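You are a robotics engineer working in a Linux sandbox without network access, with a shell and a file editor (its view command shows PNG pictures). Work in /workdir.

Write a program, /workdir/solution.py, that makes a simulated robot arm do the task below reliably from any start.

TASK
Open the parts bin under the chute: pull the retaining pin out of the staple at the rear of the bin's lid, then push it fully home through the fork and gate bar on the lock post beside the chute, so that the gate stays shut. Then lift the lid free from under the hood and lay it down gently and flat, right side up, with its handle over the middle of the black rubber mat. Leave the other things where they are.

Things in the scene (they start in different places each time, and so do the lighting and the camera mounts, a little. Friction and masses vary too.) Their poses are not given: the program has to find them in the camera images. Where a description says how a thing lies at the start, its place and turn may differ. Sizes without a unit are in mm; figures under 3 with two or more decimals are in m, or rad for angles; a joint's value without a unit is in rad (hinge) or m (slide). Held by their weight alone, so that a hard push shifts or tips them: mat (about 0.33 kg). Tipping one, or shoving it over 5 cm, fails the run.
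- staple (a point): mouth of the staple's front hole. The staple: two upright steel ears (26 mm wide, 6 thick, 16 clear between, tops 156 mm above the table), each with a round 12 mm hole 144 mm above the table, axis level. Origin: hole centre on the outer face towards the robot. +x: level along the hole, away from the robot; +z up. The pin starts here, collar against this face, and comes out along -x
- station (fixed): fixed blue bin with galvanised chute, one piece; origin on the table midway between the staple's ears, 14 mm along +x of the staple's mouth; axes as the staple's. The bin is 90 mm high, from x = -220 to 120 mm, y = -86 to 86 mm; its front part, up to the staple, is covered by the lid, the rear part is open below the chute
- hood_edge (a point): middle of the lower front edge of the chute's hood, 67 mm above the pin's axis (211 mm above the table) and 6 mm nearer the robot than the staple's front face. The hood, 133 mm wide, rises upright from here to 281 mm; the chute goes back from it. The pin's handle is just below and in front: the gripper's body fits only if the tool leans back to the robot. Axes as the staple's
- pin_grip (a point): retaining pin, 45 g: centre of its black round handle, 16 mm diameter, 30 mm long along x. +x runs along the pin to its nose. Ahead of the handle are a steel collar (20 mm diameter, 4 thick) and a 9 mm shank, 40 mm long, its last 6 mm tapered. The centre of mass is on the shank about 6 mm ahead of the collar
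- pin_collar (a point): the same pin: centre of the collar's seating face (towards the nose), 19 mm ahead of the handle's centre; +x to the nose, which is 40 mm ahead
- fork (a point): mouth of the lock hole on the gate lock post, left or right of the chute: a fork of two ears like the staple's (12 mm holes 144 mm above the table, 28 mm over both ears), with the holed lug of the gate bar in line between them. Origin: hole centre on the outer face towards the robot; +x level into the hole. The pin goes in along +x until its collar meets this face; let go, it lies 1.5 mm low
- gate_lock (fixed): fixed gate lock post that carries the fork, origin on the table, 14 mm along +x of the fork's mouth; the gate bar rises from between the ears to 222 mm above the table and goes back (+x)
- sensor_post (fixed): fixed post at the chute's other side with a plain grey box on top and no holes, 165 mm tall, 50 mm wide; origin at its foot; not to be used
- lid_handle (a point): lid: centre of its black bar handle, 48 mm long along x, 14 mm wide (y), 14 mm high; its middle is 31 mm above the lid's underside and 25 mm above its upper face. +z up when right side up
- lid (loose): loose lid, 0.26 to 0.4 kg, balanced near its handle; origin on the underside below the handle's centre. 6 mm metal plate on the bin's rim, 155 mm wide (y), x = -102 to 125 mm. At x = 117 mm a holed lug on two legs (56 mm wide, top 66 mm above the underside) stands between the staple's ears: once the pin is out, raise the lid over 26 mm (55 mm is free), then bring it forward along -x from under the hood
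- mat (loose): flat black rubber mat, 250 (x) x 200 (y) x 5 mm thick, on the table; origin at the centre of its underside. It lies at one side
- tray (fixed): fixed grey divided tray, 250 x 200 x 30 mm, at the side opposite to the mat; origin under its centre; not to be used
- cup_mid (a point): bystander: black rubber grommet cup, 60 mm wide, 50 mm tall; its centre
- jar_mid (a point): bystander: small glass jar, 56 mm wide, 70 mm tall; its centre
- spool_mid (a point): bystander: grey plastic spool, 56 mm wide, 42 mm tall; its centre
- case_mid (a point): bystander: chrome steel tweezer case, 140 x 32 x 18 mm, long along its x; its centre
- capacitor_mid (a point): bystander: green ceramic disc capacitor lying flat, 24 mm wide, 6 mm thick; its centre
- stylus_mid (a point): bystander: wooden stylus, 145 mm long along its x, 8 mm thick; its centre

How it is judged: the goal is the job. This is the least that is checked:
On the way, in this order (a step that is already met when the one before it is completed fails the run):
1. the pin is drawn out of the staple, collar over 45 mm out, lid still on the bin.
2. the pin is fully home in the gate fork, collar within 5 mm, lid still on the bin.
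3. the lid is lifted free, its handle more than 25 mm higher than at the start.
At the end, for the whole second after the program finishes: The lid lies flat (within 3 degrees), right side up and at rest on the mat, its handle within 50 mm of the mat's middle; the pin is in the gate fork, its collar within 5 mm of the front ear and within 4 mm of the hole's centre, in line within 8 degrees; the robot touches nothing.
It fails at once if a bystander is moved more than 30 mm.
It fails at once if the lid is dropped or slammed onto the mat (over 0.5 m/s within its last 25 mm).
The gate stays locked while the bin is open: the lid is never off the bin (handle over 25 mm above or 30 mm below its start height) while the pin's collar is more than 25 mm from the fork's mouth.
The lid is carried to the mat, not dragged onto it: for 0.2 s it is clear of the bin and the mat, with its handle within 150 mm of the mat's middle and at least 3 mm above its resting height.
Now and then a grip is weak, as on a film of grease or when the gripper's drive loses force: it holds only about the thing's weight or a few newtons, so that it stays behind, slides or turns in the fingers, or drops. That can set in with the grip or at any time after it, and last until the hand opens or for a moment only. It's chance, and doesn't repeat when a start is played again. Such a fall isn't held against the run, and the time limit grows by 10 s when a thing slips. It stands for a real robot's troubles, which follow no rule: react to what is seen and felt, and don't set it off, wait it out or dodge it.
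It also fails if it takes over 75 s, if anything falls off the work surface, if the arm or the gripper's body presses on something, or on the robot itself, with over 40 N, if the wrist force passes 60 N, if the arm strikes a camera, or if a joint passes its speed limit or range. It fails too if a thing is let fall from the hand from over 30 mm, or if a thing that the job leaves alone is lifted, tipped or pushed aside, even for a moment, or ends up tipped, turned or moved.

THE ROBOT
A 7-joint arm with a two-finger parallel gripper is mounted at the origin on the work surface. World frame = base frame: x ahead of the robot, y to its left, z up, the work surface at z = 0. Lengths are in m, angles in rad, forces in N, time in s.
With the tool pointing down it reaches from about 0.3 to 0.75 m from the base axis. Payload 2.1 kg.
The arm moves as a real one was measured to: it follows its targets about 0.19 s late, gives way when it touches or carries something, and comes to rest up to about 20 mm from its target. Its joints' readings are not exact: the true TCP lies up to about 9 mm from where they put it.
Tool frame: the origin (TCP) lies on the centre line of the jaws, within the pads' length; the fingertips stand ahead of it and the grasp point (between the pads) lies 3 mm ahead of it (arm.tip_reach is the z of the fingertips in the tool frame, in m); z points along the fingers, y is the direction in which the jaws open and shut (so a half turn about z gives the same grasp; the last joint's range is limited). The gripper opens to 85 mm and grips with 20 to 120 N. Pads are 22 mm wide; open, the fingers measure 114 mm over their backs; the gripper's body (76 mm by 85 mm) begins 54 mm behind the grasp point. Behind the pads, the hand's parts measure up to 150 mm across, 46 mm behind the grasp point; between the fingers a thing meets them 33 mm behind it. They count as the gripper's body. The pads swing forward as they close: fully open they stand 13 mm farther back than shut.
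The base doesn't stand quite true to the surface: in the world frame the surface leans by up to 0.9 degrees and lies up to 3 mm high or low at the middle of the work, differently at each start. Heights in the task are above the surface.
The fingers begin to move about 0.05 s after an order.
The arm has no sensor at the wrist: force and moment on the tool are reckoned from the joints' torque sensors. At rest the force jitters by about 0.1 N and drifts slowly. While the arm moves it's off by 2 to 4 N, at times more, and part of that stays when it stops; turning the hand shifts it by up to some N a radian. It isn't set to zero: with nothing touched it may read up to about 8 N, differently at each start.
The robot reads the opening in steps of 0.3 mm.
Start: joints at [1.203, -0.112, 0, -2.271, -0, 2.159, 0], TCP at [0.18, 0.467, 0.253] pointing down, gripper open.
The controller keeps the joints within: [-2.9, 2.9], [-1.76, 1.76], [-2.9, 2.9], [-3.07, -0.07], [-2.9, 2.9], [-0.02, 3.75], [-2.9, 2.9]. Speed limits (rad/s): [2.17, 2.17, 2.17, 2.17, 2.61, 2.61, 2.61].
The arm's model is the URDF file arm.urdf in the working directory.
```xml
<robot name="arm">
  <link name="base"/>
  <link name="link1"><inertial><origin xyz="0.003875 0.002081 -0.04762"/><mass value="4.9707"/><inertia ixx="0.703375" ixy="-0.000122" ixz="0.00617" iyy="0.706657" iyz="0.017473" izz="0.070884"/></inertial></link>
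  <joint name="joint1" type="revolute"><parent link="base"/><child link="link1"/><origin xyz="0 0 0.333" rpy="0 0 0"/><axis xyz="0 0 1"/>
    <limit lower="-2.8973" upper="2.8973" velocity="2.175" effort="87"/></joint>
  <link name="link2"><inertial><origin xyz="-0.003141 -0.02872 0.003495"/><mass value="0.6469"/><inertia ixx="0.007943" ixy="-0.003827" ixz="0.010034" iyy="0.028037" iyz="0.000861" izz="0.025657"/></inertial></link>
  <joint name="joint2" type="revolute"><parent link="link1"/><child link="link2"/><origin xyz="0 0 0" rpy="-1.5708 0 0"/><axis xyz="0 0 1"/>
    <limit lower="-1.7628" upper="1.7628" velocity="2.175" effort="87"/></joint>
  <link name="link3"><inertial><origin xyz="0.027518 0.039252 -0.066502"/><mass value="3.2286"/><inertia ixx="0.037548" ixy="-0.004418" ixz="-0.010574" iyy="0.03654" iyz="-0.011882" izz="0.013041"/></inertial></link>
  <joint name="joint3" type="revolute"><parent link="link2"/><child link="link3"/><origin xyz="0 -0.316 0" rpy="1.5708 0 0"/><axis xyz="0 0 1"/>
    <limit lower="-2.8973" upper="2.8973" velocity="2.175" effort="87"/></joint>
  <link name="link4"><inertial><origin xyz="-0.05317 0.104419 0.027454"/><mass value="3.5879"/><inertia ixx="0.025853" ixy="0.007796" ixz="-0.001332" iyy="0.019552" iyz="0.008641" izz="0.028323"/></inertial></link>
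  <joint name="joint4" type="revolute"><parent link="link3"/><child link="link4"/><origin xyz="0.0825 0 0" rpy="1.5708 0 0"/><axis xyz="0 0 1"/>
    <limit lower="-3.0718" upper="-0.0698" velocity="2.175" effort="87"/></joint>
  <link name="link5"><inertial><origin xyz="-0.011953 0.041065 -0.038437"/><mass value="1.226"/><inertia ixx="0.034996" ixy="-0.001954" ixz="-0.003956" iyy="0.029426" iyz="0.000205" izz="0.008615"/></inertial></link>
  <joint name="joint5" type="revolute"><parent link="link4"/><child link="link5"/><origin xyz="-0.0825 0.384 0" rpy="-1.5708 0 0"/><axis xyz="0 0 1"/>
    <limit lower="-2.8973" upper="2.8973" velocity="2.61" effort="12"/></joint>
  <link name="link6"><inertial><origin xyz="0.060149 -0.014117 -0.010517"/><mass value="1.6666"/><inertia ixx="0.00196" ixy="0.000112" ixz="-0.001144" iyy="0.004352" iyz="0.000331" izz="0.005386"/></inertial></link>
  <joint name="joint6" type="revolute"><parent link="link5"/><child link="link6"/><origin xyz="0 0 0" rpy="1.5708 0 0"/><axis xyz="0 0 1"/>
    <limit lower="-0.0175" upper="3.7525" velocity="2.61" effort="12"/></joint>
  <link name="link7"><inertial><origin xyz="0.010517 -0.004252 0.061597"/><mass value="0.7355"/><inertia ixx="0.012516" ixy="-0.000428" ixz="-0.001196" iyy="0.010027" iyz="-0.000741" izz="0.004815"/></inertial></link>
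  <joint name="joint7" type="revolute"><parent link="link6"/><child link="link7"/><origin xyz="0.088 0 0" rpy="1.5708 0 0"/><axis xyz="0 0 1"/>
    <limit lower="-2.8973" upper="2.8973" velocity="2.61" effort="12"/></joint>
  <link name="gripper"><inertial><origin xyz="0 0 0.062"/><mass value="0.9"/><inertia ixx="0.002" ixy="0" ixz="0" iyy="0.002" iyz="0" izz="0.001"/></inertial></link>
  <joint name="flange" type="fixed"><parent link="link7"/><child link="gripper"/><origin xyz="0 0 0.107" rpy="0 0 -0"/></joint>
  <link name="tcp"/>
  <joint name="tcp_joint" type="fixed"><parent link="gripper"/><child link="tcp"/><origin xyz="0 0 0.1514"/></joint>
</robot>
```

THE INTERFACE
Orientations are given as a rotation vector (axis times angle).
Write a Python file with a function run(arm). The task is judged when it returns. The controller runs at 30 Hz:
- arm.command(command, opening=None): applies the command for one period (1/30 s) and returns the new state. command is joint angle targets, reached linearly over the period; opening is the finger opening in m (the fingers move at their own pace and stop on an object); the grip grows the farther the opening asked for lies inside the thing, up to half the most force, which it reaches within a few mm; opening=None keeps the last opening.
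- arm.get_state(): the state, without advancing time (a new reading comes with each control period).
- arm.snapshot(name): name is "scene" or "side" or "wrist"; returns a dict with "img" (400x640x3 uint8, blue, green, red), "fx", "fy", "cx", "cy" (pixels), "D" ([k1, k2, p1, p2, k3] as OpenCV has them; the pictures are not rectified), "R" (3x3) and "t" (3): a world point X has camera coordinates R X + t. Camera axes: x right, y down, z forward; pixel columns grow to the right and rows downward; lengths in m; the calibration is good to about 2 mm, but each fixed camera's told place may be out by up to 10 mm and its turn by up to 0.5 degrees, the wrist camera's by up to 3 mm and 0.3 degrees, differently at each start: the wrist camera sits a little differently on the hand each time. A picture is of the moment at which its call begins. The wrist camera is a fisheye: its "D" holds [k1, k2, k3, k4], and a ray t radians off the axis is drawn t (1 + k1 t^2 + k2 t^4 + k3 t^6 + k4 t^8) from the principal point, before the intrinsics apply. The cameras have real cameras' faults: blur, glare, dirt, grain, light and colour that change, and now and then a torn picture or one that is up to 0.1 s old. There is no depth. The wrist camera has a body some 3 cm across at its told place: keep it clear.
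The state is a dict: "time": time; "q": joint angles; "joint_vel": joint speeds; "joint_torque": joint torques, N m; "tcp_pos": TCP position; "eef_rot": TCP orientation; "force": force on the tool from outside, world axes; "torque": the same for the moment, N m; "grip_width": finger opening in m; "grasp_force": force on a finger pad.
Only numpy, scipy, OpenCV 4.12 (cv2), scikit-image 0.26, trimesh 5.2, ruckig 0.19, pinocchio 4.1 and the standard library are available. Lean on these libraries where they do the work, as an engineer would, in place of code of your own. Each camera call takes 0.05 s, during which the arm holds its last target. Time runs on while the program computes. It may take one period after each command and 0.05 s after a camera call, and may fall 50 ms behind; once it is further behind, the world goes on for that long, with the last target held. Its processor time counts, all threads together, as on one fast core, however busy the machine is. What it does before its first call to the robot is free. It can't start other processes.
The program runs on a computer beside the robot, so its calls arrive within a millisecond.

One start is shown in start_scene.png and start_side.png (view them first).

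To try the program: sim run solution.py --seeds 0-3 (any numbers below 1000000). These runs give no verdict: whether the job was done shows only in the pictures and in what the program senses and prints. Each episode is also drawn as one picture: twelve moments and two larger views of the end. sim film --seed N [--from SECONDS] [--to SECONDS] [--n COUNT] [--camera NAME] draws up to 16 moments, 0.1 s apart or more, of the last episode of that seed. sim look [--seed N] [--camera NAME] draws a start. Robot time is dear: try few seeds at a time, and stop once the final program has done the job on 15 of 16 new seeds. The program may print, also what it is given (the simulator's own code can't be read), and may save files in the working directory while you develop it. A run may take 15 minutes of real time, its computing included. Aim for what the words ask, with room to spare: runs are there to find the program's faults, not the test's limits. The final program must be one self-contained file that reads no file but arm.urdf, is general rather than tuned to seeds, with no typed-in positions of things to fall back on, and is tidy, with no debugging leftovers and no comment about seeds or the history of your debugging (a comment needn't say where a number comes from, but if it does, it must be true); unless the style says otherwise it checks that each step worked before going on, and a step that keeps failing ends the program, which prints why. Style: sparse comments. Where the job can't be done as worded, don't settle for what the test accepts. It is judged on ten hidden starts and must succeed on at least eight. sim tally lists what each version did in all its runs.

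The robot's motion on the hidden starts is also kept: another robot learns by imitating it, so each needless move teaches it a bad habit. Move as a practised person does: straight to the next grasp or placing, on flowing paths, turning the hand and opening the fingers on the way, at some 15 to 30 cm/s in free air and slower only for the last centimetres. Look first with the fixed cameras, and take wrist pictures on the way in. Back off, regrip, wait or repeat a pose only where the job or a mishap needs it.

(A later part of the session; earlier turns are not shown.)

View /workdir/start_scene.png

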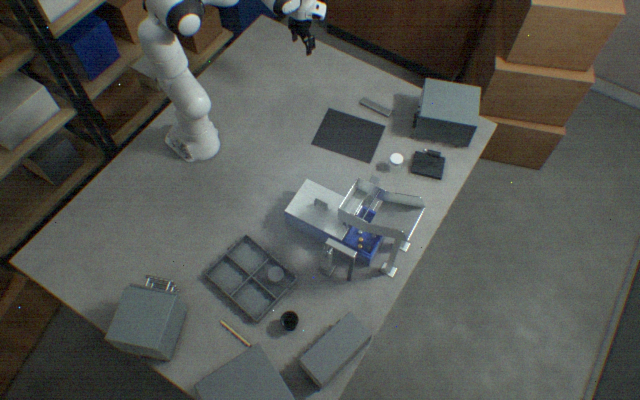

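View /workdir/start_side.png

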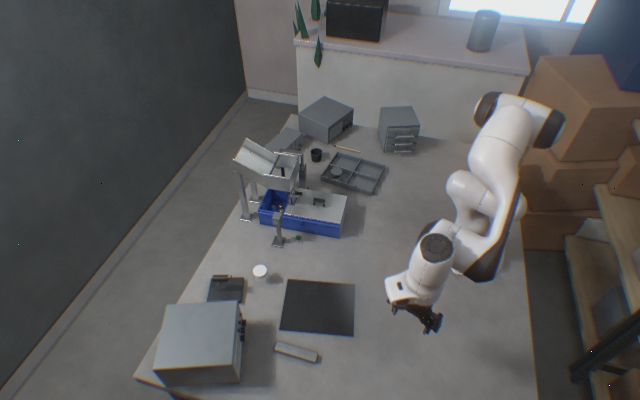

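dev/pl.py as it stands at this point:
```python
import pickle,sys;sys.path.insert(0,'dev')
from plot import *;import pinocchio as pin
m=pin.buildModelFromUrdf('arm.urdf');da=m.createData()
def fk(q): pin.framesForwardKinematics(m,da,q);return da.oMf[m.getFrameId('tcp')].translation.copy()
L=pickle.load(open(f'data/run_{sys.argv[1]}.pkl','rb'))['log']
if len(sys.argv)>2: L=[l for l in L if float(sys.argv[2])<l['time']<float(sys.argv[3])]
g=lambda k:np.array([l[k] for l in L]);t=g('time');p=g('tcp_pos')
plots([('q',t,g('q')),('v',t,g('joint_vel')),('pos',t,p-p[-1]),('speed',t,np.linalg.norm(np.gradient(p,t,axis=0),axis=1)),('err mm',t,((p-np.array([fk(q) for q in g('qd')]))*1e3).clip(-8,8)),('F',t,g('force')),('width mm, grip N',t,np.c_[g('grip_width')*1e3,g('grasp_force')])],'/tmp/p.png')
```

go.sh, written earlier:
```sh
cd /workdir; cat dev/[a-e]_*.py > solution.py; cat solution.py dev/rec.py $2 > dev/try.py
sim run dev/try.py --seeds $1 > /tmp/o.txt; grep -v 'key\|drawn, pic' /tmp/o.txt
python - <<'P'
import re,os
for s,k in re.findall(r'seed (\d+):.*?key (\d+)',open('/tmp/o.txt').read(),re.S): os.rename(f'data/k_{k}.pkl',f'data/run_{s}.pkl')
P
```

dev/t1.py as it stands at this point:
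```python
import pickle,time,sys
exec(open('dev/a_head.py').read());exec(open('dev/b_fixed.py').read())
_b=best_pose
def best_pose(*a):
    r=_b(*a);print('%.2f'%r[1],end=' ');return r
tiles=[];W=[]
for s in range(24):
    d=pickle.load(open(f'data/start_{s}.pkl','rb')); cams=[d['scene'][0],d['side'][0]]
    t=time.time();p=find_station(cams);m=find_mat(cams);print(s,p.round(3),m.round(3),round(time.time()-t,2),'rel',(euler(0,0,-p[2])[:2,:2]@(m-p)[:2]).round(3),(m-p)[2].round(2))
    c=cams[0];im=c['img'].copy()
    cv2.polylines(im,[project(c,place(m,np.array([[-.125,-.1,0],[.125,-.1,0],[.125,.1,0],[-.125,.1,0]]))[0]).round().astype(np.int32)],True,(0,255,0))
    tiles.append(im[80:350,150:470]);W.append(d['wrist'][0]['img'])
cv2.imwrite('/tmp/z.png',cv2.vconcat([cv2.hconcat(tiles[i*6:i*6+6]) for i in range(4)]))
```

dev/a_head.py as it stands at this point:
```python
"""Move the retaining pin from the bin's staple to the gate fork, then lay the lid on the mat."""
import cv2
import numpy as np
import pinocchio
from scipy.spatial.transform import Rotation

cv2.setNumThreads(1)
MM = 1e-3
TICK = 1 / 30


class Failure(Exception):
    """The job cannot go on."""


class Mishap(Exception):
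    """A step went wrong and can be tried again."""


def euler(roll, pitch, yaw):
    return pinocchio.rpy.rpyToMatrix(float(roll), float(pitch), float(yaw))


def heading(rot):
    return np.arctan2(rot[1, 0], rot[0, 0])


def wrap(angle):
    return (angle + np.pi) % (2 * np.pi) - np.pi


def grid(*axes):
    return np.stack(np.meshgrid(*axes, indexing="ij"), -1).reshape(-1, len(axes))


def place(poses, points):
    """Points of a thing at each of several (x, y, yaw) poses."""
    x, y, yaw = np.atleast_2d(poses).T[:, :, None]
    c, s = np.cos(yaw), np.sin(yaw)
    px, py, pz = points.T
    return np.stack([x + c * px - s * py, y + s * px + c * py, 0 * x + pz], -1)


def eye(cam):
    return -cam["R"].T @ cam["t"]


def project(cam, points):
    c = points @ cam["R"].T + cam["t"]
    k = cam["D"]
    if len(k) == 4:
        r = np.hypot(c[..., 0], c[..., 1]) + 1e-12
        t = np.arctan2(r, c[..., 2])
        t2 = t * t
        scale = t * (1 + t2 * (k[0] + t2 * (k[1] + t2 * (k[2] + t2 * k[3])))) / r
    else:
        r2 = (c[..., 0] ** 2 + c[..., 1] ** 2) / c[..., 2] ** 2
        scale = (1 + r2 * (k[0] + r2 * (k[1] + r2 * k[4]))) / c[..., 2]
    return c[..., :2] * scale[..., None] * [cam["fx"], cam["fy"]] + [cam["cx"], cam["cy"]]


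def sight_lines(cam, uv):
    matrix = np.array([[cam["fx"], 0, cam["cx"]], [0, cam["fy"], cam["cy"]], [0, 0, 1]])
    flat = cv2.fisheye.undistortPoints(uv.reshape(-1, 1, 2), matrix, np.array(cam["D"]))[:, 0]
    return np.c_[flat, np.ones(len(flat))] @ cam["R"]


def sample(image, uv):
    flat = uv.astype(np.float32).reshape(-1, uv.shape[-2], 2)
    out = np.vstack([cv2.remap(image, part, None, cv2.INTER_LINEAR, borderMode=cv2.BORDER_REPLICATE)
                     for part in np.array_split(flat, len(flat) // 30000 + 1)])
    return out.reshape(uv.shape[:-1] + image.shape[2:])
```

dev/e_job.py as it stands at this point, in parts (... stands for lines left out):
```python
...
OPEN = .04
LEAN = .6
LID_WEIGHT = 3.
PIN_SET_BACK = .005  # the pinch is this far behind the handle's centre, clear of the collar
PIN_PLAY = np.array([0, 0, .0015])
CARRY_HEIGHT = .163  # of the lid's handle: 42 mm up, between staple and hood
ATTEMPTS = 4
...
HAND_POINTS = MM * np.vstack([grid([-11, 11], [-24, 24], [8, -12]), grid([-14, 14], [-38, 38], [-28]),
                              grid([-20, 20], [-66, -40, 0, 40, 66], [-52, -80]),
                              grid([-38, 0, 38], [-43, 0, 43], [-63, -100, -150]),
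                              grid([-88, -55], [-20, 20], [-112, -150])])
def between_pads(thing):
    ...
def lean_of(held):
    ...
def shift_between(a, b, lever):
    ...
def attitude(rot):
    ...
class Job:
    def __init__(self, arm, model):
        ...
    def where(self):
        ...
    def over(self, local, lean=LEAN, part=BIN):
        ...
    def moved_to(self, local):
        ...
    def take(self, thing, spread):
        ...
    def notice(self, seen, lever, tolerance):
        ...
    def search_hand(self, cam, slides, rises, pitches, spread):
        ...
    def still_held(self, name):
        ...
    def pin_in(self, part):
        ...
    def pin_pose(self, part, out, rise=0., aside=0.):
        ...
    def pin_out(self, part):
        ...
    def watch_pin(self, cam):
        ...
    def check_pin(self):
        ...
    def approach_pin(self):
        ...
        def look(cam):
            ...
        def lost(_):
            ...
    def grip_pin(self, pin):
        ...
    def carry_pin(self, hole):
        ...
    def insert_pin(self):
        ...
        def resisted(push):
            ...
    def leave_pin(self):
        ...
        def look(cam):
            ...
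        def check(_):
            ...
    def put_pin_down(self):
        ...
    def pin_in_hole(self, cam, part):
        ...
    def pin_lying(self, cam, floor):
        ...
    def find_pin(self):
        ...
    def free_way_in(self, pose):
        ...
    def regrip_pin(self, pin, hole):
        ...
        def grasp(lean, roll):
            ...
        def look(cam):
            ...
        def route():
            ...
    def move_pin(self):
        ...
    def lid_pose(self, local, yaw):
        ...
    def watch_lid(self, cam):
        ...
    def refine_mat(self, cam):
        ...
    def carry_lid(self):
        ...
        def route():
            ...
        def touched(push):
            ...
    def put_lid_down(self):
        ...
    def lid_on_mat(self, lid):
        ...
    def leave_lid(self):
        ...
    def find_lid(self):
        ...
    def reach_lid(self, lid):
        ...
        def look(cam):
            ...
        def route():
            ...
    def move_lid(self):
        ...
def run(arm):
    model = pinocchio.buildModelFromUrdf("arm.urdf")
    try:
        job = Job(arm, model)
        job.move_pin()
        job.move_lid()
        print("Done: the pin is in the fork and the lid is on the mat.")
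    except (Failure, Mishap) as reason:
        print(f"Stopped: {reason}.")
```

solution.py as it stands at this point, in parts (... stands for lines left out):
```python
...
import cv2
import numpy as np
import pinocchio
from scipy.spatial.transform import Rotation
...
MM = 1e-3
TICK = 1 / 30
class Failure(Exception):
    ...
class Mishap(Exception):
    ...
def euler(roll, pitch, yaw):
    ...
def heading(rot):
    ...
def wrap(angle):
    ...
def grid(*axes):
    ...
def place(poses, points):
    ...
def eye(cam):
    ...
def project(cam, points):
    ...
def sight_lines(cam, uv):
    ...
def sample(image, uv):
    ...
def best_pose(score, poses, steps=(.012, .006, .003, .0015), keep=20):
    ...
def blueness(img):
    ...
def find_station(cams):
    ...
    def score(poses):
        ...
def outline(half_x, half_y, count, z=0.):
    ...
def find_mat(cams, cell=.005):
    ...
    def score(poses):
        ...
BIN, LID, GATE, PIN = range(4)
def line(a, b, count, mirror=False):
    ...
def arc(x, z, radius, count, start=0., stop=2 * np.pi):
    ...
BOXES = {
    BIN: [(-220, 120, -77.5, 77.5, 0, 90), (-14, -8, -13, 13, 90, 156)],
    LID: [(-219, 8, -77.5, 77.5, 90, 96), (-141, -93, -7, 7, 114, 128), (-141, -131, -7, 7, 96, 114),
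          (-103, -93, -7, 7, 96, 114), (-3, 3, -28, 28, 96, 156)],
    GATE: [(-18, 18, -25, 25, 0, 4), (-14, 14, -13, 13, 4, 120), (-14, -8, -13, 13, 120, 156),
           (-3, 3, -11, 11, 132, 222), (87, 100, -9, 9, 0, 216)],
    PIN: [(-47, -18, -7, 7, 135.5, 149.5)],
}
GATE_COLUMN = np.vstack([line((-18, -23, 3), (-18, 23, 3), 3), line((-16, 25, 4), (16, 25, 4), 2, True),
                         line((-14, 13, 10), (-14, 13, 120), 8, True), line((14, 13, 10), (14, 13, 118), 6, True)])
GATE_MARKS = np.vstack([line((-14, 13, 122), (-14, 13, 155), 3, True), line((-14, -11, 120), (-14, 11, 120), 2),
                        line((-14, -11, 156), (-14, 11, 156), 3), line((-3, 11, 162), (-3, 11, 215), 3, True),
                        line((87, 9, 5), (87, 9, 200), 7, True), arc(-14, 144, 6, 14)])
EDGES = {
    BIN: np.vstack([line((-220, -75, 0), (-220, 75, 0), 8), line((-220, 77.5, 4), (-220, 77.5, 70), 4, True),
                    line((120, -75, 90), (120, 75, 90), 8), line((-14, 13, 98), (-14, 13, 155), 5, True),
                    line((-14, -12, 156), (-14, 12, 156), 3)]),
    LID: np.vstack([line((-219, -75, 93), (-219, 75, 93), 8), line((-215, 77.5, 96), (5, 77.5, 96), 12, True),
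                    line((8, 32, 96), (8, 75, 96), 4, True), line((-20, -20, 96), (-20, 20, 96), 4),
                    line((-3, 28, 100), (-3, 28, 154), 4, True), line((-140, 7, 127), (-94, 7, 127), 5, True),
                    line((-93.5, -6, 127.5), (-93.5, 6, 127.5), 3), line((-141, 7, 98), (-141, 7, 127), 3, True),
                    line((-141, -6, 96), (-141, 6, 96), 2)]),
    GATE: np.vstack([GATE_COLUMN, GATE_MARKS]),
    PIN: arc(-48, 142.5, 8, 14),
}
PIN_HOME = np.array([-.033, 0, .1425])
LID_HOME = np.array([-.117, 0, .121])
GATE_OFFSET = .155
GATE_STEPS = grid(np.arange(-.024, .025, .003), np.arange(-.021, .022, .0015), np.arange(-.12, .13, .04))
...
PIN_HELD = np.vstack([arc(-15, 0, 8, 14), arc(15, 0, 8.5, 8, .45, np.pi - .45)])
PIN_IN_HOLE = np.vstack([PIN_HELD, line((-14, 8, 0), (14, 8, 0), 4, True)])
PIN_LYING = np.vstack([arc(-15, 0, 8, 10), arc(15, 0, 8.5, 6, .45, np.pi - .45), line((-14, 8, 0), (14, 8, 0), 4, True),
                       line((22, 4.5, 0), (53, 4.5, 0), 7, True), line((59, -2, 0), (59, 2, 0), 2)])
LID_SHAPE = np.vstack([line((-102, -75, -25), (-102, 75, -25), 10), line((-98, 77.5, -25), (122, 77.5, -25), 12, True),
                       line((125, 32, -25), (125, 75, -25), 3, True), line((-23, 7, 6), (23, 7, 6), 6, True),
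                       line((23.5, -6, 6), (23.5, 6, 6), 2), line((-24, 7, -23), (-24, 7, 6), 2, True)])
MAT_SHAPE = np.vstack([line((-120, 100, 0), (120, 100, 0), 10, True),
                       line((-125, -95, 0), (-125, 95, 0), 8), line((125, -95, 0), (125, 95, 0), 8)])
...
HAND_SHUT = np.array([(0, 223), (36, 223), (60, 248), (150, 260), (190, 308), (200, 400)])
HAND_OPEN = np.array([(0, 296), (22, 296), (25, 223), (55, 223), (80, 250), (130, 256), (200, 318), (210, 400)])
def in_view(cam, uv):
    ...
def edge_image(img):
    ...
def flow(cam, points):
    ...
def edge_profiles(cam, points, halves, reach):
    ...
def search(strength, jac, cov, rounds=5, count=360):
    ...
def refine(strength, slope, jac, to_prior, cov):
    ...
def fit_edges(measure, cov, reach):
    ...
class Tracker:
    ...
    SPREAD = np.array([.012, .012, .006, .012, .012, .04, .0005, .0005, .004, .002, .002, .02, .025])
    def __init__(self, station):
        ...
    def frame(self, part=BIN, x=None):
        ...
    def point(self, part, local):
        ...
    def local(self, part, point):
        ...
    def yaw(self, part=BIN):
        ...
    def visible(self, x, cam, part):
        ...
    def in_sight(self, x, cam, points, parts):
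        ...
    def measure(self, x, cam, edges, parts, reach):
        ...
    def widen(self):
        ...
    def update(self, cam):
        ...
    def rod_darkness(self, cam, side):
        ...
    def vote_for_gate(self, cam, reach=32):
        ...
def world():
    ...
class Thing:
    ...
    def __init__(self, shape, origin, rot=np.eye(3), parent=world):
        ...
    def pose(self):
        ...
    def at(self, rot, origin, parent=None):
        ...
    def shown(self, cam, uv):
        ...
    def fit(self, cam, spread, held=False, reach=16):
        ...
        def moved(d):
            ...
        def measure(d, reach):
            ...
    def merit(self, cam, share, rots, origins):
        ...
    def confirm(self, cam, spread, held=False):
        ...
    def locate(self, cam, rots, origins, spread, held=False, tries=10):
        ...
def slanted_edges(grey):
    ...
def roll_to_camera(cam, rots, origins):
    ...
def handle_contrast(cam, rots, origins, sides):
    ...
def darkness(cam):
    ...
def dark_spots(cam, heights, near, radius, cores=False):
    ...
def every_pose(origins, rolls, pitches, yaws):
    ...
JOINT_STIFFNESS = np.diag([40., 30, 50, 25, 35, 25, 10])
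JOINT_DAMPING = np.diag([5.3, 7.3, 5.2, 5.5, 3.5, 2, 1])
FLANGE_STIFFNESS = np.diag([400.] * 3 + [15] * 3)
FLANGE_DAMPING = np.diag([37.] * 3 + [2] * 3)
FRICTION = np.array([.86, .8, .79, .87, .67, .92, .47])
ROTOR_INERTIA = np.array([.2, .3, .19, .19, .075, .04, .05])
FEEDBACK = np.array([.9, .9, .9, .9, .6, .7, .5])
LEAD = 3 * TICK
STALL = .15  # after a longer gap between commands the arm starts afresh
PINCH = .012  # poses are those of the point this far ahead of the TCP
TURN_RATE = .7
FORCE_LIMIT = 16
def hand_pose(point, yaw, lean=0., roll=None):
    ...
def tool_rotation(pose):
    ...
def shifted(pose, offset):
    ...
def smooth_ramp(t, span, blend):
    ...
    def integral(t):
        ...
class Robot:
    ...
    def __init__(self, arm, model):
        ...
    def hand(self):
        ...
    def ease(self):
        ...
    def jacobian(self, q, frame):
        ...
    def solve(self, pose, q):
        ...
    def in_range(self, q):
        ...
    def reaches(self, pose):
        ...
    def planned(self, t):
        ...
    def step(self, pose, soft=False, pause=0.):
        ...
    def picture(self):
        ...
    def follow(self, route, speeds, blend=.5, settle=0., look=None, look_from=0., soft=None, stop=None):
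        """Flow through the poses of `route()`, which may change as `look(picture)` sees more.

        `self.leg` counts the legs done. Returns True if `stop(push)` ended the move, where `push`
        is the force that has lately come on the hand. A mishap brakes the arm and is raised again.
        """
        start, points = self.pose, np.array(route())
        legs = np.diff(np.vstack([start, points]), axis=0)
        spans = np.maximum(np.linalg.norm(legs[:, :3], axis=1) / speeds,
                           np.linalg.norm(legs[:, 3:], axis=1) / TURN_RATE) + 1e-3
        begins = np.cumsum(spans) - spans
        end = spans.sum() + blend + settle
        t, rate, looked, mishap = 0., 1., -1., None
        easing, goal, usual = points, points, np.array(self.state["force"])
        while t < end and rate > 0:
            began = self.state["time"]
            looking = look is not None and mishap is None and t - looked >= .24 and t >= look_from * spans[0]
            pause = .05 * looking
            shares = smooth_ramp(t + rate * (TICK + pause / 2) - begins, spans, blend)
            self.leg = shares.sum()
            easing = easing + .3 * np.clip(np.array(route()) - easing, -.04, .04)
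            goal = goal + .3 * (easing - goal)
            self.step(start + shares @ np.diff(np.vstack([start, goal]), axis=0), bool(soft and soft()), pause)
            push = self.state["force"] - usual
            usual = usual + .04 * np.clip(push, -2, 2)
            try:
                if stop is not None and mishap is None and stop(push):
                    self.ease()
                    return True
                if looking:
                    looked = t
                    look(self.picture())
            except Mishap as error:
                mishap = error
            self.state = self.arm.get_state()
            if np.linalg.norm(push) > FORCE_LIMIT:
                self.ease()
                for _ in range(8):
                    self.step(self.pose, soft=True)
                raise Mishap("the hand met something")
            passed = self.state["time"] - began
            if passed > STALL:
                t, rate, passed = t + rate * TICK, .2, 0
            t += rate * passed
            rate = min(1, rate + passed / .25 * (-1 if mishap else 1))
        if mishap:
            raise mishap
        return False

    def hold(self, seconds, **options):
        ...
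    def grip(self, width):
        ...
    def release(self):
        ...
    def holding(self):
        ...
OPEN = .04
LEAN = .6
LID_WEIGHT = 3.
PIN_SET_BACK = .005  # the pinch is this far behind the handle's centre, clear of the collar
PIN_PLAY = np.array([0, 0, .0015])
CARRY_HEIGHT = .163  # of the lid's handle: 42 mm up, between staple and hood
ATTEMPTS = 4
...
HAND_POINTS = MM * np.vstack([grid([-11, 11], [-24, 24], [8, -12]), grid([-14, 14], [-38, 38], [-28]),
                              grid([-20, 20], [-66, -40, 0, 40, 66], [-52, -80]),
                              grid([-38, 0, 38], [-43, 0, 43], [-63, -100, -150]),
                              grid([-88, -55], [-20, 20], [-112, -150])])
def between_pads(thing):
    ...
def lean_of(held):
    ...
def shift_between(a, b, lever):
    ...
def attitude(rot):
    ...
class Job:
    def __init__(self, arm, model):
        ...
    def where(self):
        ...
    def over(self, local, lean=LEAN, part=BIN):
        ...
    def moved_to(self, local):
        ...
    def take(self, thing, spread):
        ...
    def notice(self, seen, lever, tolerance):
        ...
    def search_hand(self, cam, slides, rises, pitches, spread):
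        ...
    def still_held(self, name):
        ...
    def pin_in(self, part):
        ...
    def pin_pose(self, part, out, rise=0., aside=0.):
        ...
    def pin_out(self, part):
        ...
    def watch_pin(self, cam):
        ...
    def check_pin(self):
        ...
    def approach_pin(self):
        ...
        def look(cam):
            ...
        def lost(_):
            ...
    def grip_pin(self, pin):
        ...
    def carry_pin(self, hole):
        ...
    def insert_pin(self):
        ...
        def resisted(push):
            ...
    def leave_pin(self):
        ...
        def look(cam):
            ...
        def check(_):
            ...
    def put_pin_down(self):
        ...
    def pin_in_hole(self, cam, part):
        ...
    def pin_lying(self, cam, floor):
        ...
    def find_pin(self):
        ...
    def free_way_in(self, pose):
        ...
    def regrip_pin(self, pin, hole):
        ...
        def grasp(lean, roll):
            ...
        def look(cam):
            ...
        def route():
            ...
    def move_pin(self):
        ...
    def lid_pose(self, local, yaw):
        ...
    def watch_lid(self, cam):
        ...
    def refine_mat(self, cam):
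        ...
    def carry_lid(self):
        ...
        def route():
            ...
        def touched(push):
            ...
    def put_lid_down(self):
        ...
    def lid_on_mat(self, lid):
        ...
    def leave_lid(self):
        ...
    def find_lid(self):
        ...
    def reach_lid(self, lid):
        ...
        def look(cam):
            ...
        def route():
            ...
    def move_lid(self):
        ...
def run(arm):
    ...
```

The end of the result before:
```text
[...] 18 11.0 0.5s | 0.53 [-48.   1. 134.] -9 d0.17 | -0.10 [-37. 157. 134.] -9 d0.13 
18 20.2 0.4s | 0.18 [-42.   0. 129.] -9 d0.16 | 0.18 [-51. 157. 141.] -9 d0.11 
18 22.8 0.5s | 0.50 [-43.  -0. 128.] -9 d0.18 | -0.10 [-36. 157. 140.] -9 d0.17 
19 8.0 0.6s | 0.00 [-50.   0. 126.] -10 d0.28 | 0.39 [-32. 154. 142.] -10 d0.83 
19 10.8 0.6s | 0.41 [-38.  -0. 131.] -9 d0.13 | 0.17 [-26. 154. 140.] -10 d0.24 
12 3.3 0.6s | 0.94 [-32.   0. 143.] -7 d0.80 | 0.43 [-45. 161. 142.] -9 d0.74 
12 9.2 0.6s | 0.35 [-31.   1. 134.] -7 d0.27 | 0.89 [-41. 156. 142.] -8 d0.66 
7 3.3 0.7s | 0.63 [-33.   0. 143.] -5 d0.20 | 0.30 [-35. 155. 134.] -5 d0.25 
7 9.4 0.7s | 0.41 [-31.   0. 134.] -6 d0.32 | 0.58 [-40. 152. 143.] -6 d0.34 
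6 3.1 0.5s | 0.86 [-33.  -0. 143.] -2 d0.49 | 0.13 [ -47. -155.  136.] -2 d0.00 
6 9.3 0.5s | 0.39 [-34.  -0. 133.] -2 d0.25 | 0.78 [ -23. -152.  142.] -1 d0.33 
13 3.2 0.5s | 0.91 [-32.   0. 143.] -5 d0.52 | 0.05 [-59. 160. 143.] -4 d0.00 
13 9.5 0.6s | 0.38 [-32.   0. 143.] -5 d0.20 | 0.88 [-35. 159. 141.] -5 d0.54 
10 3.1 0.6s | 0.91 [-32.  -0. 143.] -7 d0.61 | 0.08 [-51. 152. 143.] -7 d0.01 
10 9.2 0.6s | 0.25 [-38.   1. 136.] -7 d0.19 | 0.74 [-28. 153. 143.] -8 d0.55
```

```bash
cd /workdir && bash dev/go.sh 20-23
```

```text
seed 20: ran (18.12 s, 0.26 s of it while the program computed)
  peaks (forces smoothed over 0.04 s; joint_speed as a share of its limit): {'wrist_N': 12.09, 'joint_speed': 0.52}
  printed:
      8.9 insert_pin ('out -1.4', array([-0.6, -0.6, -0.7, -0.6, -0.6, -0.5, -0.4, -0.4, -0. ]))
      16.8 lid_on_mat (array([-0. ,  1.4, 30.2]), np.True_)
    Done: the pin is in the fork and the lid is on the mat.
seed 21: ran (17.68 s, 0.25 s of it while the program computed)
  peaks (forces smoothed over 0.04 s; joint_speed as a share of its limit): {'wrist_N': 10.75, 'joint_speed': 0.71}
  printed:
      8.6 insert_pin ('out -0.4', array([-0.8, -0.8,  0.4, -0.6,  0. , -0.5, -0.5, -0.6, -0.5]))
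      16.4 lid_on_mat (array([ 0.9,  1.4, 33. ]), np.True_)
    Done: the pin is in the fork and the lid is on the mat.
seed 22: ran (18.38 s, 0.38 s of it while the program computed)
  peaks (forces smoothed over 0.04 s; joint_speed as a share of its limit): {'wrist_N': 11.26, 'joint_speed': 0.51}
  printed:
      8.6 insert_pin ('out -0.6', array([0.6, 0.6, 0.7, 0.7, 0.6, 0.5, 0.5, 0.4, 0.4]))
      17.1 lid_on_mat (array([-0. ,  0.8, 29.5]), np.True_)
    Done: the pin is in the fork and the lid is on the mat.
seed 23: ran (18.65 s, 0.3 s of it while the program computed)
  peaks (forces smoothed over 0.04 s; joint_speed as a share of its limit): {'wrist_N': 11.49, 'joint_speed': 0.53}
  printed:
      8.9 insert_pin ('out -0.5', array([0.9, 0.8, 0.9, 0.8, 0.6, 0.7, 0.8, 0.8, 0.7]))
      17.4 lid_on_mat (array([-0.5,  0.2, 31.8]), np.True_)
    Done: the pin is in the fork and the lid is on the mat.
4 run
```

```bash
cd /workdir && python dev/pl.py 21; ls -t *.png | head -5; python - <<'P'
import pickle,numpy as np
L=pickle.load(open('data/run_21.pkl','rb'))['log']
v=np.array([s['joint_vel'] for s in L]);t=np.array([s['time'] for s in L])
i,j=np.unravel_index(np.abs(v).argmax(),v.shape);print(t[i],j);print(np.c_[t,v,[s['pose'] for s in L]][max(i-10,0):i+10].round(2))
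P
```

View /tmp/p.png

```text
start_scene.png
start_side.png
9.9 5
[[ 9.410e+00  1.000e-02 -4.700e-01 -0.000e+00 -2.700e-01 -0.000e+00
  -2.200e-01  3.000e-02  5.600e-01 -8.000e-02  1.800e-01 -1.400e-01
   5.500e-01  0.000e+00]
 [ 9.440e+00  1.000e-02 -4.700e-01 -0.000e+00 -2.600e-01  0.000e+00
  -2.100e-01  3.000e-02  5.600e-01 -8.000e-02  1.800e-01 -1.400e-01
   5.500e-01  0.000e+00]
 [ 9.480e+00  3.000e-02 -4.500e-01 -0.000e+00 -2.400e-01  0.000e+00
  -2.600e-01  4.000e-02  5.600e-01 -7.000e-02  1.800e-01 -1.400e-01
   5.400e-01  0.000e+00]
 [ 9.510e+00  6.000e-02 -4.200e-01  0.000e+00 -1.700e-01  0.000e+00
  -3.900e-01  9.000e-02  5.600e-01 -7.000e-02  1.800e-01 -1.400e-01
   5.300e-01  0.000e+00]
 [ 9.540e+00  1.100e-01 -3.800e-01  0.000e+00 -7.000e-02  0.000e+00
  -5.400e-01  1.400e-01  5.600e-01 -7.000e-02  1.800e-01 -1.500e-01
   5.100e-01  0.000e+00]
 [ 9.570e+00  1.600e-01 -3.300e-01  0.000e+00  3.000e-02  1.000e-02
  -6.900e-01  2.000e-01  5.500e-01 -6.000e-02  1.800e-01 -1.500e-01
   4.800e-01  0.000e+00]
 [ 9.720e+00  2.700e-01 -1.500e-01  0.000e+00  2.400e-01 -0.000e+00
  -8.300e-01  2.700e-01  5.500e-01 -3.000e-02  1.800e-01 -1.500e-01
   4.100e-01  0.000e+00]
 [ 9.750e+00  2.300e-01 -1.100e-01  0.000e+00  2.000e-01 -0.000e+00
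  -5.800e-01  2.200e-01  5.500e-01 -3.000e-02  1.800e-01 -1.500e-01
   3.800e-01  0.000e+00]
 [ 9.780e+00  2.300e-01 -8.000e-02 -0.000e+00  2.500e-01 -0.000e+00
  -8.700e-01  2.700e-01  5.500e-01 -2.000e-02  1.800e-01 -1.500e-01
   3.600e-01  0.000e+00]
 [ 9.820e+00  3.000e-01  0.000e+00  0.000e+00  4.600e-01  1.000e-02
  -1.480e+00  3.700e-01  5.500e-01 -1.000e-02  1.800e-01 -1.500e-01
   3.200e-01  0.000e+00]
 [ 9.900e+00  4.700e-01  1.500e-01  1.000e-02  7.800e-01 -0.000e+00
  -1.820e+00  4.800e-01  5.500e-01  0.000e+00  1.800e-01 -1.500e-01
   2.800e-01  0.000e+00]
 [ 9.930e+00  4.800e-01  1.700e-01  1.000e-02  7.600e-01 -0.000e+00
  -1.450e+00  4.500e-01  5.500e-01  1.000e-02  1.800e-01 -1.500e-01
   2.500e-01  0.000e+00]
 [ 9.970e+00  4.600e-01  1.800e-01  0.000e+00  6.800e-01 -0.000e+00
  -1.040e+00  4.200e-01  5.500e-01  1.000e-02  1.800e-01 -1.500e-01
   2.300e-01  0.000e+00]
 [ 1.000e+01  4.300e-01  2.100e-01  0.000e+00  6.100e-01 -0.000e+00
  -7.800e-01  4.100e-01  5.500e-01  2.000e-02  1.800e-01 -1.500e-01
   2.100e-01  0.000e+00]
 [ 1.003e+01  3.800e-01  2.500e-01 -0.000e+00  5.700e-01  0.000e+00
  -7.500e-01  3.900e-01  5.500e-01  3.000e-02  1.800e-01 -1.600e-01
   1.800e-01  0.000e+00]
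 [ 1.007e+01  3.400e-01  2.800e-01 -0.000e+00  5.500e-01 -0.000e+00
  -9.000e-01  3.700e-01  5.500e-01  4.000e-02  1.800e-01 -1.600e-01
   1.400e-01  0.000e+00]
 [ 1.015e+01  3.100e-01  3.400e-01  1.000e-02  6.300e-01  0.000e+00
  -1.320e+00  3.400e-01  5.500e-01  5.000e-02  1.800e-01 -1.600e-01
   1.000e-01  0.000e+00]
 [ 1.018e+01  2.900e-01  3.400e-01  0.000e+00  6.100e-01 -0.000e+00
  -1.080e+00  3.000e-01  5.400e-01  6.000e-02  1.800e-01 -1.600e-01
   8.000e-02  0.000e+00]
 [ 1.022e+01  2.900e-01  3.400e-01 -0.000e+00  6.000e-01 -0.000e+00
  -9.000e-01  2.900e-01  5.400e-01  6.000e-02  1.800e-01 -1.600e-01
   6.000e-02  0.000e+00]
 [ 1.025e+01  3.100e-01  3.600e-01 -0.000e+00  6.300e-01  0.000e+00
  -8.100e-01  3.000e-01  5.400e-01  7.000e-02  1.700e-01 -1.600e-01
   5.000e-02  0.000e+00]]
```

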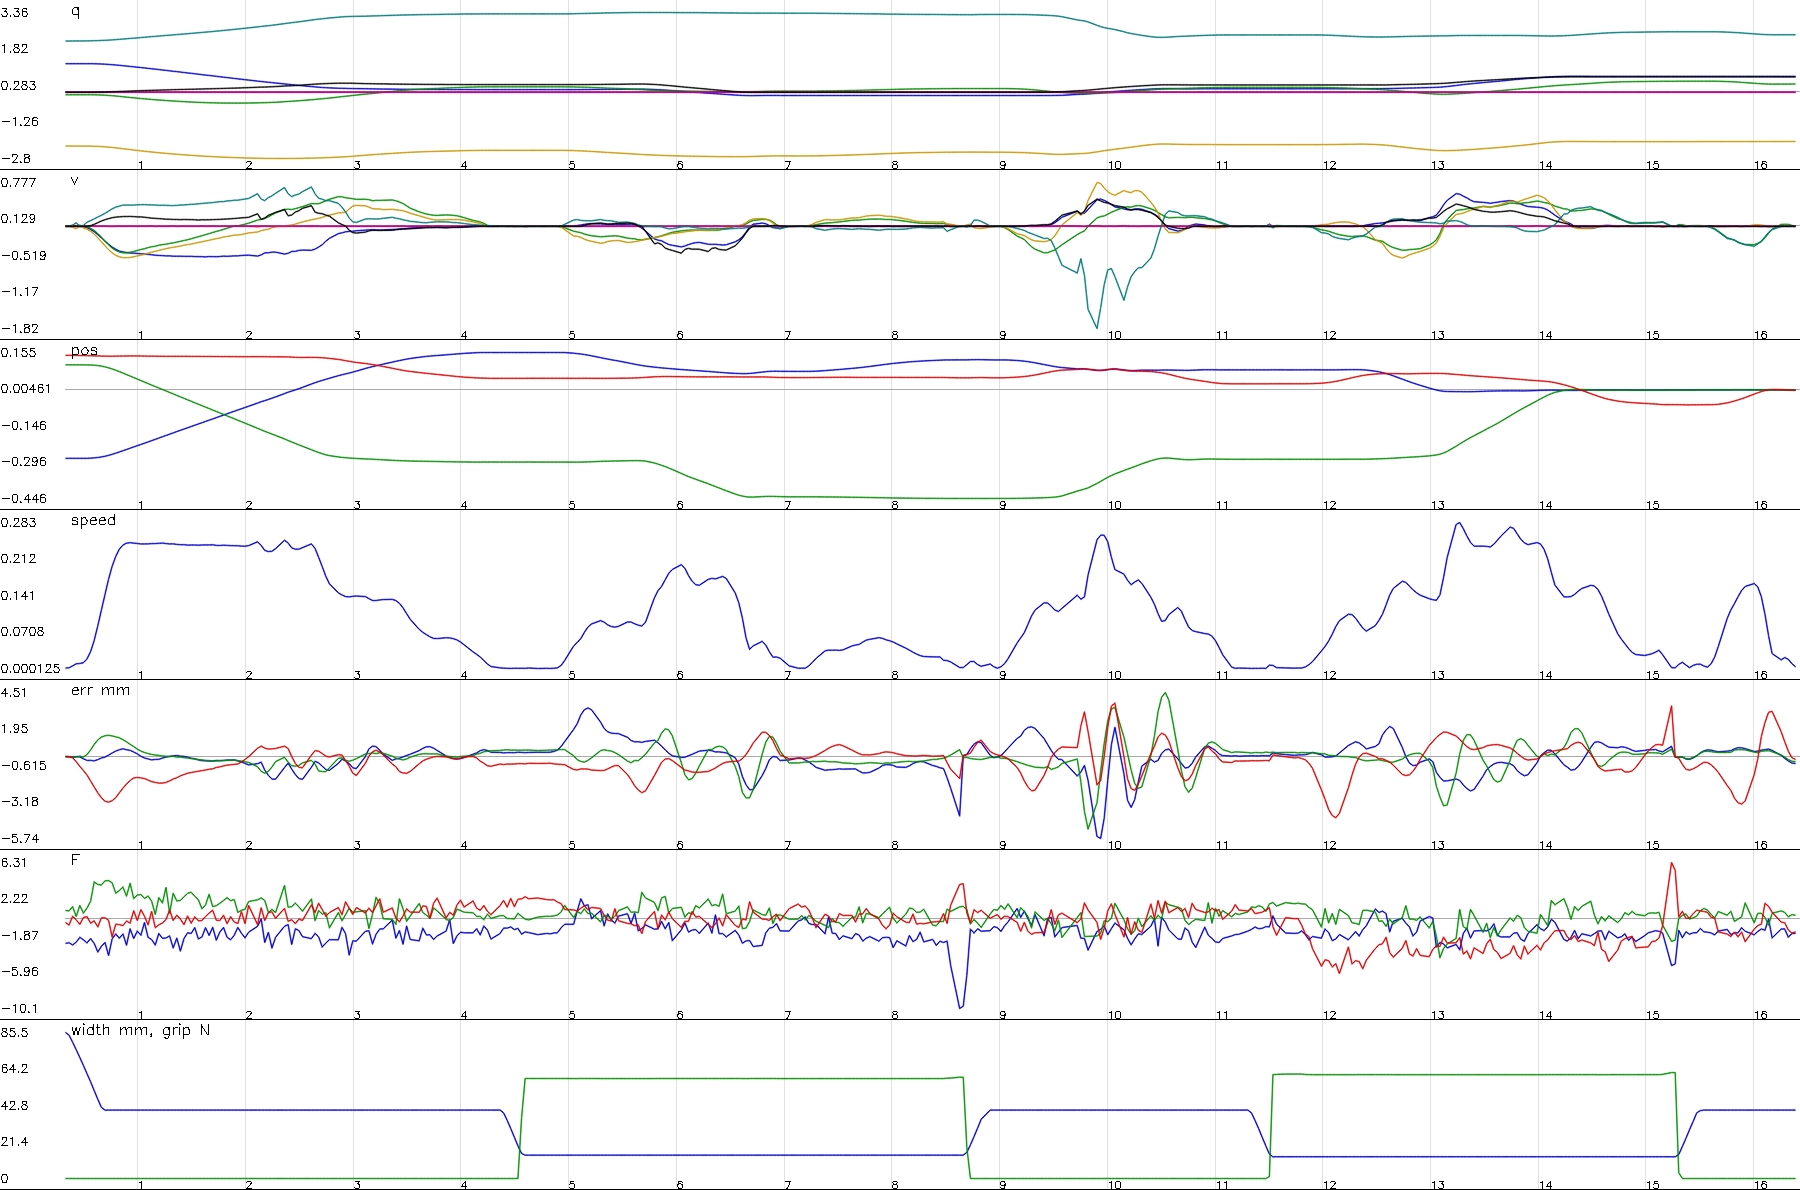

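```bash
cd /workdir && cat > dev/t7.py <<'P'
import pickle,time,sys,glob
exec(open('solution.py').read())
S=pickle.load(open('data/run_21.pkl','rb'))['shots'];j=Job.__new__(Job);j.tracker=tr=Tracker(find_station(S[:2]))
for c in S[2:36]:
    t0=time.process_time();c['edges']=edge_image(c['img']);t1=time.process_time()
    if c['opening']<.03: tr.parts.discard(PIN)
    tr.update(c);t2=time.process_time()
    p,s=j.pin_in(GATE).fit(c,[.006, .001, .0007, 0, .03, .02]);t3=time.process_time()
    print('%.2f'%c['state']['time'],np.round(np.diff([t0,t1,t2,t3])*1e3),round(s,2),round((PIN_HOME[0]-p.origin[0])*1e3,1))
for f in sorted(glob.glob('data/run_2?.pkl')+glob.glob('data/run_1[0-3].pkl')):
    t=np.array([s['time'] for s in pickle.load(open(f,'rb'))['log']]);d=np.diff(t);print(f,[(round(a,1),round(b,3)) for a,b in zip(t[:-1][d>.09].tolist(),d[d>.09].tolist())])
P
python dev/t7.py; env | grep -i thread; python -c "
import numpy; numpy.show_config()" | grep -i -A3 '"blas"'
```

```text
2.02 [2. 8. 4.] 0.47 4.5
2.27 [2. 6. 0.] 0.0 0.0
2.52 [2. 6. 0.] 0.0 0.0
2.77 [ 2. 17.  7.] 0.79 -0.5
3.02 [ 2. 30.  3.] 0.68 -0.6
3.27 [ 6. 25.  8.] 0.23 1.7
3.52 [ 6. 15.  3.] 0.27 -0.6
3.77 [ 6. 10.  7.] 0.33 -13.5
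4.03 [ 6. 10.  7.] 0.47 4.5
4.28 [ 2. 14.  6.] 0.33 2.2
4.62 [ 2. 10.  7.] 0.4 -1.6
4.71 [ 6. 10.  7.] 0.3 -0.3
4.96 [ 2. 14.  3.] 0.37 6.3
5.21 [ 6. 10.  7.] 0.33 -1.4
5.46 [2. 9. 6.] 0.35 -1.9
5.71 [6. 9. 0.] 0.0 0.0
5.96 [ 2. 13.  0.] 0.0 0.0
6.21 [2. 9. 4.] 0.0 0.0
6.46 [ 2. 10.  0.] 0.0 0.0
6.71 [ 6. 10.  0.] 0.0 0.0
6.96 [6. 9. 0.] 0.0 0.0
7.04 [ 6. 10.  0.] 0.0 0.0
7.29 [6. 9. 0.] 0.0 0.0
7.54 [6. 9. 0.] 0.0 0.0
7.79 [ 2. 13.  0.] 0.0 0.0
8.04 [ 2. 13.  0.] 0.0 0.0
8.29 [2. 9. 0.] 0.0 0.0
8.54 [6. 9. 0.] 0.0 0.0
8.82 [2. 7. 7.] 0.77 -0.8
9.07 [ 6. 10.  7.] 0.83 -0.8
9.32 [ 2. 15.  8.] 0.77 -0.5
9.57 [ 2. 14.  3.] 0.53 -0.2
9.82 [6. 9. 0.] 0.0 0.0
10.07 [6. 9. 0.] 0.0 0.0
data/run_10.pkl []
data/run_11.pkl []
data/run_12.pkl [(11.2, 0.133)]
data/run_13.pkl []
data/run_20.pkl []
data/run_21.pkl [(9.6, 0.142)]
data/run_22.pkl [(9.1, 0.283)]
data/run_23.pkl [(7.6, 0.158), (11.6, 0.133)]
    "blas": {
      "name": "scipy-openblas",
      "found": true,
      "version": "0.3.30",
numpy/__config__.py:155: UserWarning: Install `pyyaml` for better output
  warnings.warn("Install `pyyaml` for better output", stacklevel=1)
```

```bash
cd /workdir && cat dev/plant.py
```

```text
import numpy as np,pinocchio as pin
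class Plant:
    tip_reach=.022
    def __init__(s,seed=0,q=None):
        r=np.random.default_rng(seed);s.r=r
        s.m=pin.buildModelFromUrdf('arm.urdf');s.d=s.m.createData()
        s.q=np.array([1.203,-.1075,0,-2.27,0,2.159,0]) if q is None else q.copy();s.v=np.zeros(7);s.t=0
        s.f=np.array([.86,.8,.79,.87,.67,.92,.47])*r.uniform(.75,1.25,7)
        s.b=np.array([1.3,1.3,.2,.5,.5,0,.04]);s.arm=np.array([.2,.3,.19,.19,.075,.04,.05])
        s.g=np.array([.1,-.8,.1,.5,.02,.15,.07])*r.uniform(0,1.5,7)
        s.h=[s.q.copy()]*21;s.log=[]
    def adv(s,u,n):
        Kq=np.array([40,30,50,25,35,25,10.]);Dq=np.array([4,6,5,5,3,2,1.]);dt=1/300;u0=s.h[-1]
        J=pin.computeFrameJacobian(s.m,s.d,s.q,s.m.getFrameId('gripper'),pin.LOCAL_WORLD_ALIGNED)
        P=J[:3].T@J[:3];W=J[3:].T@J[3:];K=np.diag(Kq)+400*P+15*W;D=np.diag(Dq+s.b)+37*P+2*W
        M=pin.crba(s.m,s.d,s.q);M=np.triu(M)+np.triu(M,1).T+np.diag(s.arm);A=np.linalg.inv(M+dt*D);fr=np.zeros(7)
        for i in range(n):
            s.h.append(u0+(u-u0)*(i+1)/n);s.h.pop(0)
            c=pin.nonLinearEffects(s.m,s.d,s.q,s.v).copy()-pin.computeGeneralizedGravity(s.m,s.d,s.q)
            v=A@(M@s.v+dt*(K@(s.h[0]-s.q)-s.g-c))+dt*A@fr
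            for it in range(6):
                for j in range(7):
                    f=min(max(fr[j]-v[j]/(dt*A[j,j]),-s.f[j]),s.f[j]);v+=dt*A[:,j]*(f-fr[j]);fr[j]=f
            s.v=v;s.q=s.q+dt*v;s.t+=dt
    def get_state(s):
        pin.framesForwardKinematics(s.m,s.d,s.q);M=s.d.oMf[s.m.getFrameId('tcp')]
        return dict(time=s.t,q=s.q+s.r.normal(0,3e-5,7),joint_vel=s.v+s.r.normal(0,.002,7),tcp_pos=M.translation.copy(),eef_rot=pin.log3(M.rotation),force=np.zeros(3),torque=np.zeros(3),grip_width=.085,grasp_force=0)
    def command(s,u,opening=None): s.adv(np.array(u),10);return s.get_state()
    def snapshot(s,n): s.adv(s.h[-1],15)
```

```bash
cd /workdir && cat > dev/t8.py <<'P'
import sys
exec(open(sys.argv[1]).read()); exec(open('dev/plant.py').read())
model=pinocchio.buildModelFromUrdf('arm.urdf')
for stall in (0,.03,.06,.09,.12,.2,.5):
    out=[]
    for when in (1,2,3,4,5):
        p=Plant(0);r=Robot(p,model);r.picture=lambda:p.snapshot('w')
        r.follow(lambda:[hand_pose([.6,-.08,.145],-.14,.6)],[.3],settle=.3)
        V=[];E=[];c=p.command
        def cmd(u,o=None):
            s=c(u,o);V.append(np.abs(s['joint_vel']/model.velocityLimit).max());P.append(r.hand()[1]);return s
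        P=[];p.command=cmd;n=[0]
        def look(cam):
            n[0]+=1
            if n[0]==when and stall: p.adv(p.h[-1],int(stall*300))
        R=[hand_pose([.56,-.08,.18],-.14,.6),hand_pose([.54,.07,.171],-.16,0),hand_pose([.54,.07,.117],-.16,0)]
        r.follow(lambda:R,[.11,.2,.09],settle=.05,look=look)
        P=np.array(P)
        if stall==0: P0=np.array([np.interp(np.linspace(0,1,3000),np.linspace(0,1,len(P)),x) for x in P.T]).T
        out.append((round(max(V),2),round(np.linalg.norm(P[:,None]-P0,axis=2).min(1).max()*1e3,1)))
    print(stall,np.array(out).T.tolist())
P
python dev/t8.py solution.py
python - <<'P'
def sub(f,a,b):
    s=open(f).read(); assert s.count(a)==1,(f,a); open(f,'w').write(s.replace(a,b))
f='dev/d_arm.py'
sub(f,'''            passed = self.state["time"] - began
            if passed > STALL:
                t, rate, passed = t + rate * TICK, .2, 0
            t += rate * passed
            rate = min(1, rate + passed / .25 * (-1 if mishap else 1))
''','''            passed = TICK + pause
            late = self.state["time"] - began - passed  # spent computing, while the arm was held
            self.plan = [(time + late, q) for time, q in self.plan]
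            t += rate * passed
            rate *= max(.2, 1 - late / STALL)
            rate = min(1, rate + passed / .25 * (-1 if mishap else 1))
''')
P
cat dev/[a-e]_*.py > /tmp/s2.py; python dev/t8.py /tmp/s2.py
```

```text
0 [[0.52, 0.52, 0.52, 0.52, 0.52], [0.1, 0.1, 0.1, 0.1, 0.1]]
0.03 [[0.52, 0.52, 0.52, 0.59, 0.52], [0.2, 0.4, 0.5, 2.2, 1.4]]
0.06 [[0.52, 0.52, 0.52, 0.67, 0.57], [0.3, 0.8, 1.4, 4.9, 3.5]]
0.09 [[0.52, 0.52, 0.52, 0.51, 0.52], [0.8, 1.6, 5.0, 10.1, 9.5]]
0.12 [[0.52, 0.52, 0.52, 0.51, 0.52], [0.8, 1.2, 4.9, 6.8, 9.4]]
0.2 [[0.52, 0.52, 0.51, 0.51, 0.52], [0.8, 1.5, 5.0, 8.2, 9.6]]
0.5 [[0.52, 0.51, 0.51, 0.51, 0.52], [0.8, 1.6, 5.5, 7.6, 8.7]]
0 [[0.52, 0.52, 0.52, 0.52, 0.52], [0.1, 0.1, 0.1, 0.1, 0.1]]
0.03 [[0.52, 0.52, 0.52, 0.52, 0.52], [0.1, 0.6, 2.1, 2.9, 3.3]]
0.06 [[0.52, 0.52, 0.53, 0.53, 0.52], [0.2, 1.1, 3.2, 5.0, 5.4]]
0.09 [[0.51, 0.51, 0.53, 0.51, 0.52], [0.8, 1.4, 4.0, 5.7, 6.8]]
0.12 [[0.52, 0.51, 0.54, 0.5, 0.52], [0.2, 1.4, 4.3, 7.0, 7.7]]
0.2 [[0.52, 0.51, 0.54, 0.51, 0.52], [0.2, 1.5, 4.7, 8.2, 8.1]]
0.5 [[0.52, 0.52, 0.53, 0.51, 0.52], [0.2, 1.7, 5.5, 7.6, 8.0]]
```

```bash
cd /workdir && python - <<'P'
def sub(f,a,b):
    s=open(f).read(); assert s.count(a)==1,(f,a); open(f,'w').write(s.replace(a,b))
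f='dev/d_arm.py'
sub(f,'''            passed = TICK + pause
''','''            passed = min(self.state["time"] - began, TICK + pause)
''')
sub('dev/a_head.py','import cv2\n','import gc\n\nimport cv2\n')
sub('dev/e_job.py','''("arm.urdf")
''','''("arm.urdf")
    gc.freeze()  # keeps garbage collections short
''')
P
python - <<'P'
import pickle,numpy as np
for s in (16,17,18,19):
    L=pickle.load(open(f'/workdir/data/run_{s}.pkl','rb'))['log']
    print(s,[(round(x['time'],2),round(x['grip_width']*1e3,1),round(x['grasp_force'],1)) for x in L if 5.3<x['time']<6.5][::1])
P
```

```text
16 [(5.33, 13.7, 59.0), (5.42, 13.7, 59.0), (5.45, 13.7, 59.0), (5.48, 13.7, 59.0), (5.52, 13.7, 59.0), (5.55, 13.7, 59.0), (5.58, 13.7, 59.0), (5.67, 20.7, 0.0), (5.7, 21.0, 0.0), (5.73, 21.0, 0.0), (5.77, 21.0, 0.0), (5.8, 21.0, 0.0), (5.83, 21.0, 0.0), (5.92, 21.0, 0.0), (5.95, 19.7, 0.0), (5.98, 14.9, 0.0), (6.02, 10.2, 0.0), (6.05, 5.1, 0.0), (6.08, 1.0, 0.0), (6.12, 0.0, 0.0), (6.15, 0.0, 0.0), (6.18, 0.0, 0.0), (6.22, 0.0, 0.0), (6.25, 0.0, 0.0), (6.28, 0.0, 0.0), (6.32, 0.0, 0.0), (6.35, 1.3, 0.0), (6.38, 6.0, 0.0), (6.42, 10.8, 0.0), (6.45, 15.9, 0.0), (6.48, 20.7, 0.0)]
17 [(5.37, 13.7, 58.4), (5.4, 13.7, 58.4), (5.43, 13.7, 58.4), (5.47, 13.7, 58.4), (5.5, 13.7, 58.4), (5.53, 13.7, 58.4), (5.62, 13.7, 58.4), (5.65, 13.7, 58.4), (5.68, 13.7, 58.4), (5.72, 13.7, 58.4), (5.75, 13.7, 58.4), (5.78, 13.7, 58.4), (5.87, 13.7, 58.4), (5.9, 13.7, 58.4), (5.93, 13.7, 58.4), (5.97, 13.7, 58.4), (6.0, 13.7, 58.4), (6.03, 14.9, 19.9), (6.12, 17.5, 0.0), (6.15, 16.2, 0.0), (6.18, 11.4, 0.0), (6.22, 6.7, 0.0), (6.25, 1.6, 0.0), (6.28, 0.3, 0.0), (6.32, 0.0, 0.0), (6.35, 0.0, 0.0), (6.38, 0.0, 0.0), (6.42, 0.0, 0.0), (6.45, 0.0, 0.0), (6.48, 0.0, 0.0)]
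18 [(5.35, 13.7, 59.0), (5.43, 13.7, 59.0), (5.47, 13.7, 59.0), (5.5, 13.7, 59.0), (5.53, 13.7, 59.0), (5.57, 13.7, 59.0), (5.6, 13.7, 59.0), (5.68, 13.7, 59.0), (5.72, 13.7, 59.0), (5.75, 13.7, 59.0), (5.78, 13.7, 59.0), (5.82, 13.7, 59.0), (5.85, 13.7, 59.0), (5.93, 13.7, 58.9), (5.97, 13.7, 58.9), (6.0, 13.7, 58.9), (6.03, 13.7, 58.9), (6.07, 13.7, 58.9), (6.1, 13.7, 58.9), (6.18, 13.7, 58.9), (6.22, 13.7, 58.9), (6.25, 13.7, 58.9), (6.28, 13.7, 58.9), (6.32, 13.7, 58.9), (6.35, 13.7, 58.9), (6.43, 13.7, 58.9), (6.47, 15.3, 20.7)]
19 [(5.33, 34.0, 0.0), (5.36, 29.3, 0.0), (5.39, 24.2, 0.0), (5.42, 19.1, 0.0), (5.46, 14.6, 36.8), (5.49, 14.0, 58.8), (5.53, 14.0, 58.8), (5.61, 14.0, 58.8), (5.69, 14.0, 58.8), (5.72, 14.0, 58.8), (5.76, 14.0, 58.8), (5.79, 14.0, 58.8), (5.83, 14.0, 58.7), (5.86, 14.0, 58.7), (5.94, 14.0, 58.7), (5.97, 14.0, 58.7), (6.01, 14.0, 58.7), (6.04, 14.0, 58.7), (6.08, 14.0, 58.7), (6.11, 14.0, 58.7), (6.19, 14.0, 58.7), (6.22, 14.0, 58.7), (6.26, 14.0, 58.7), (6.29, 14.0, 58.7), (6.33, 14.0, 58.7), (6.36, 14.0, 58.7), (6.44, 14.0, 58.7), (6.47, 14.0, 58.7)]
```

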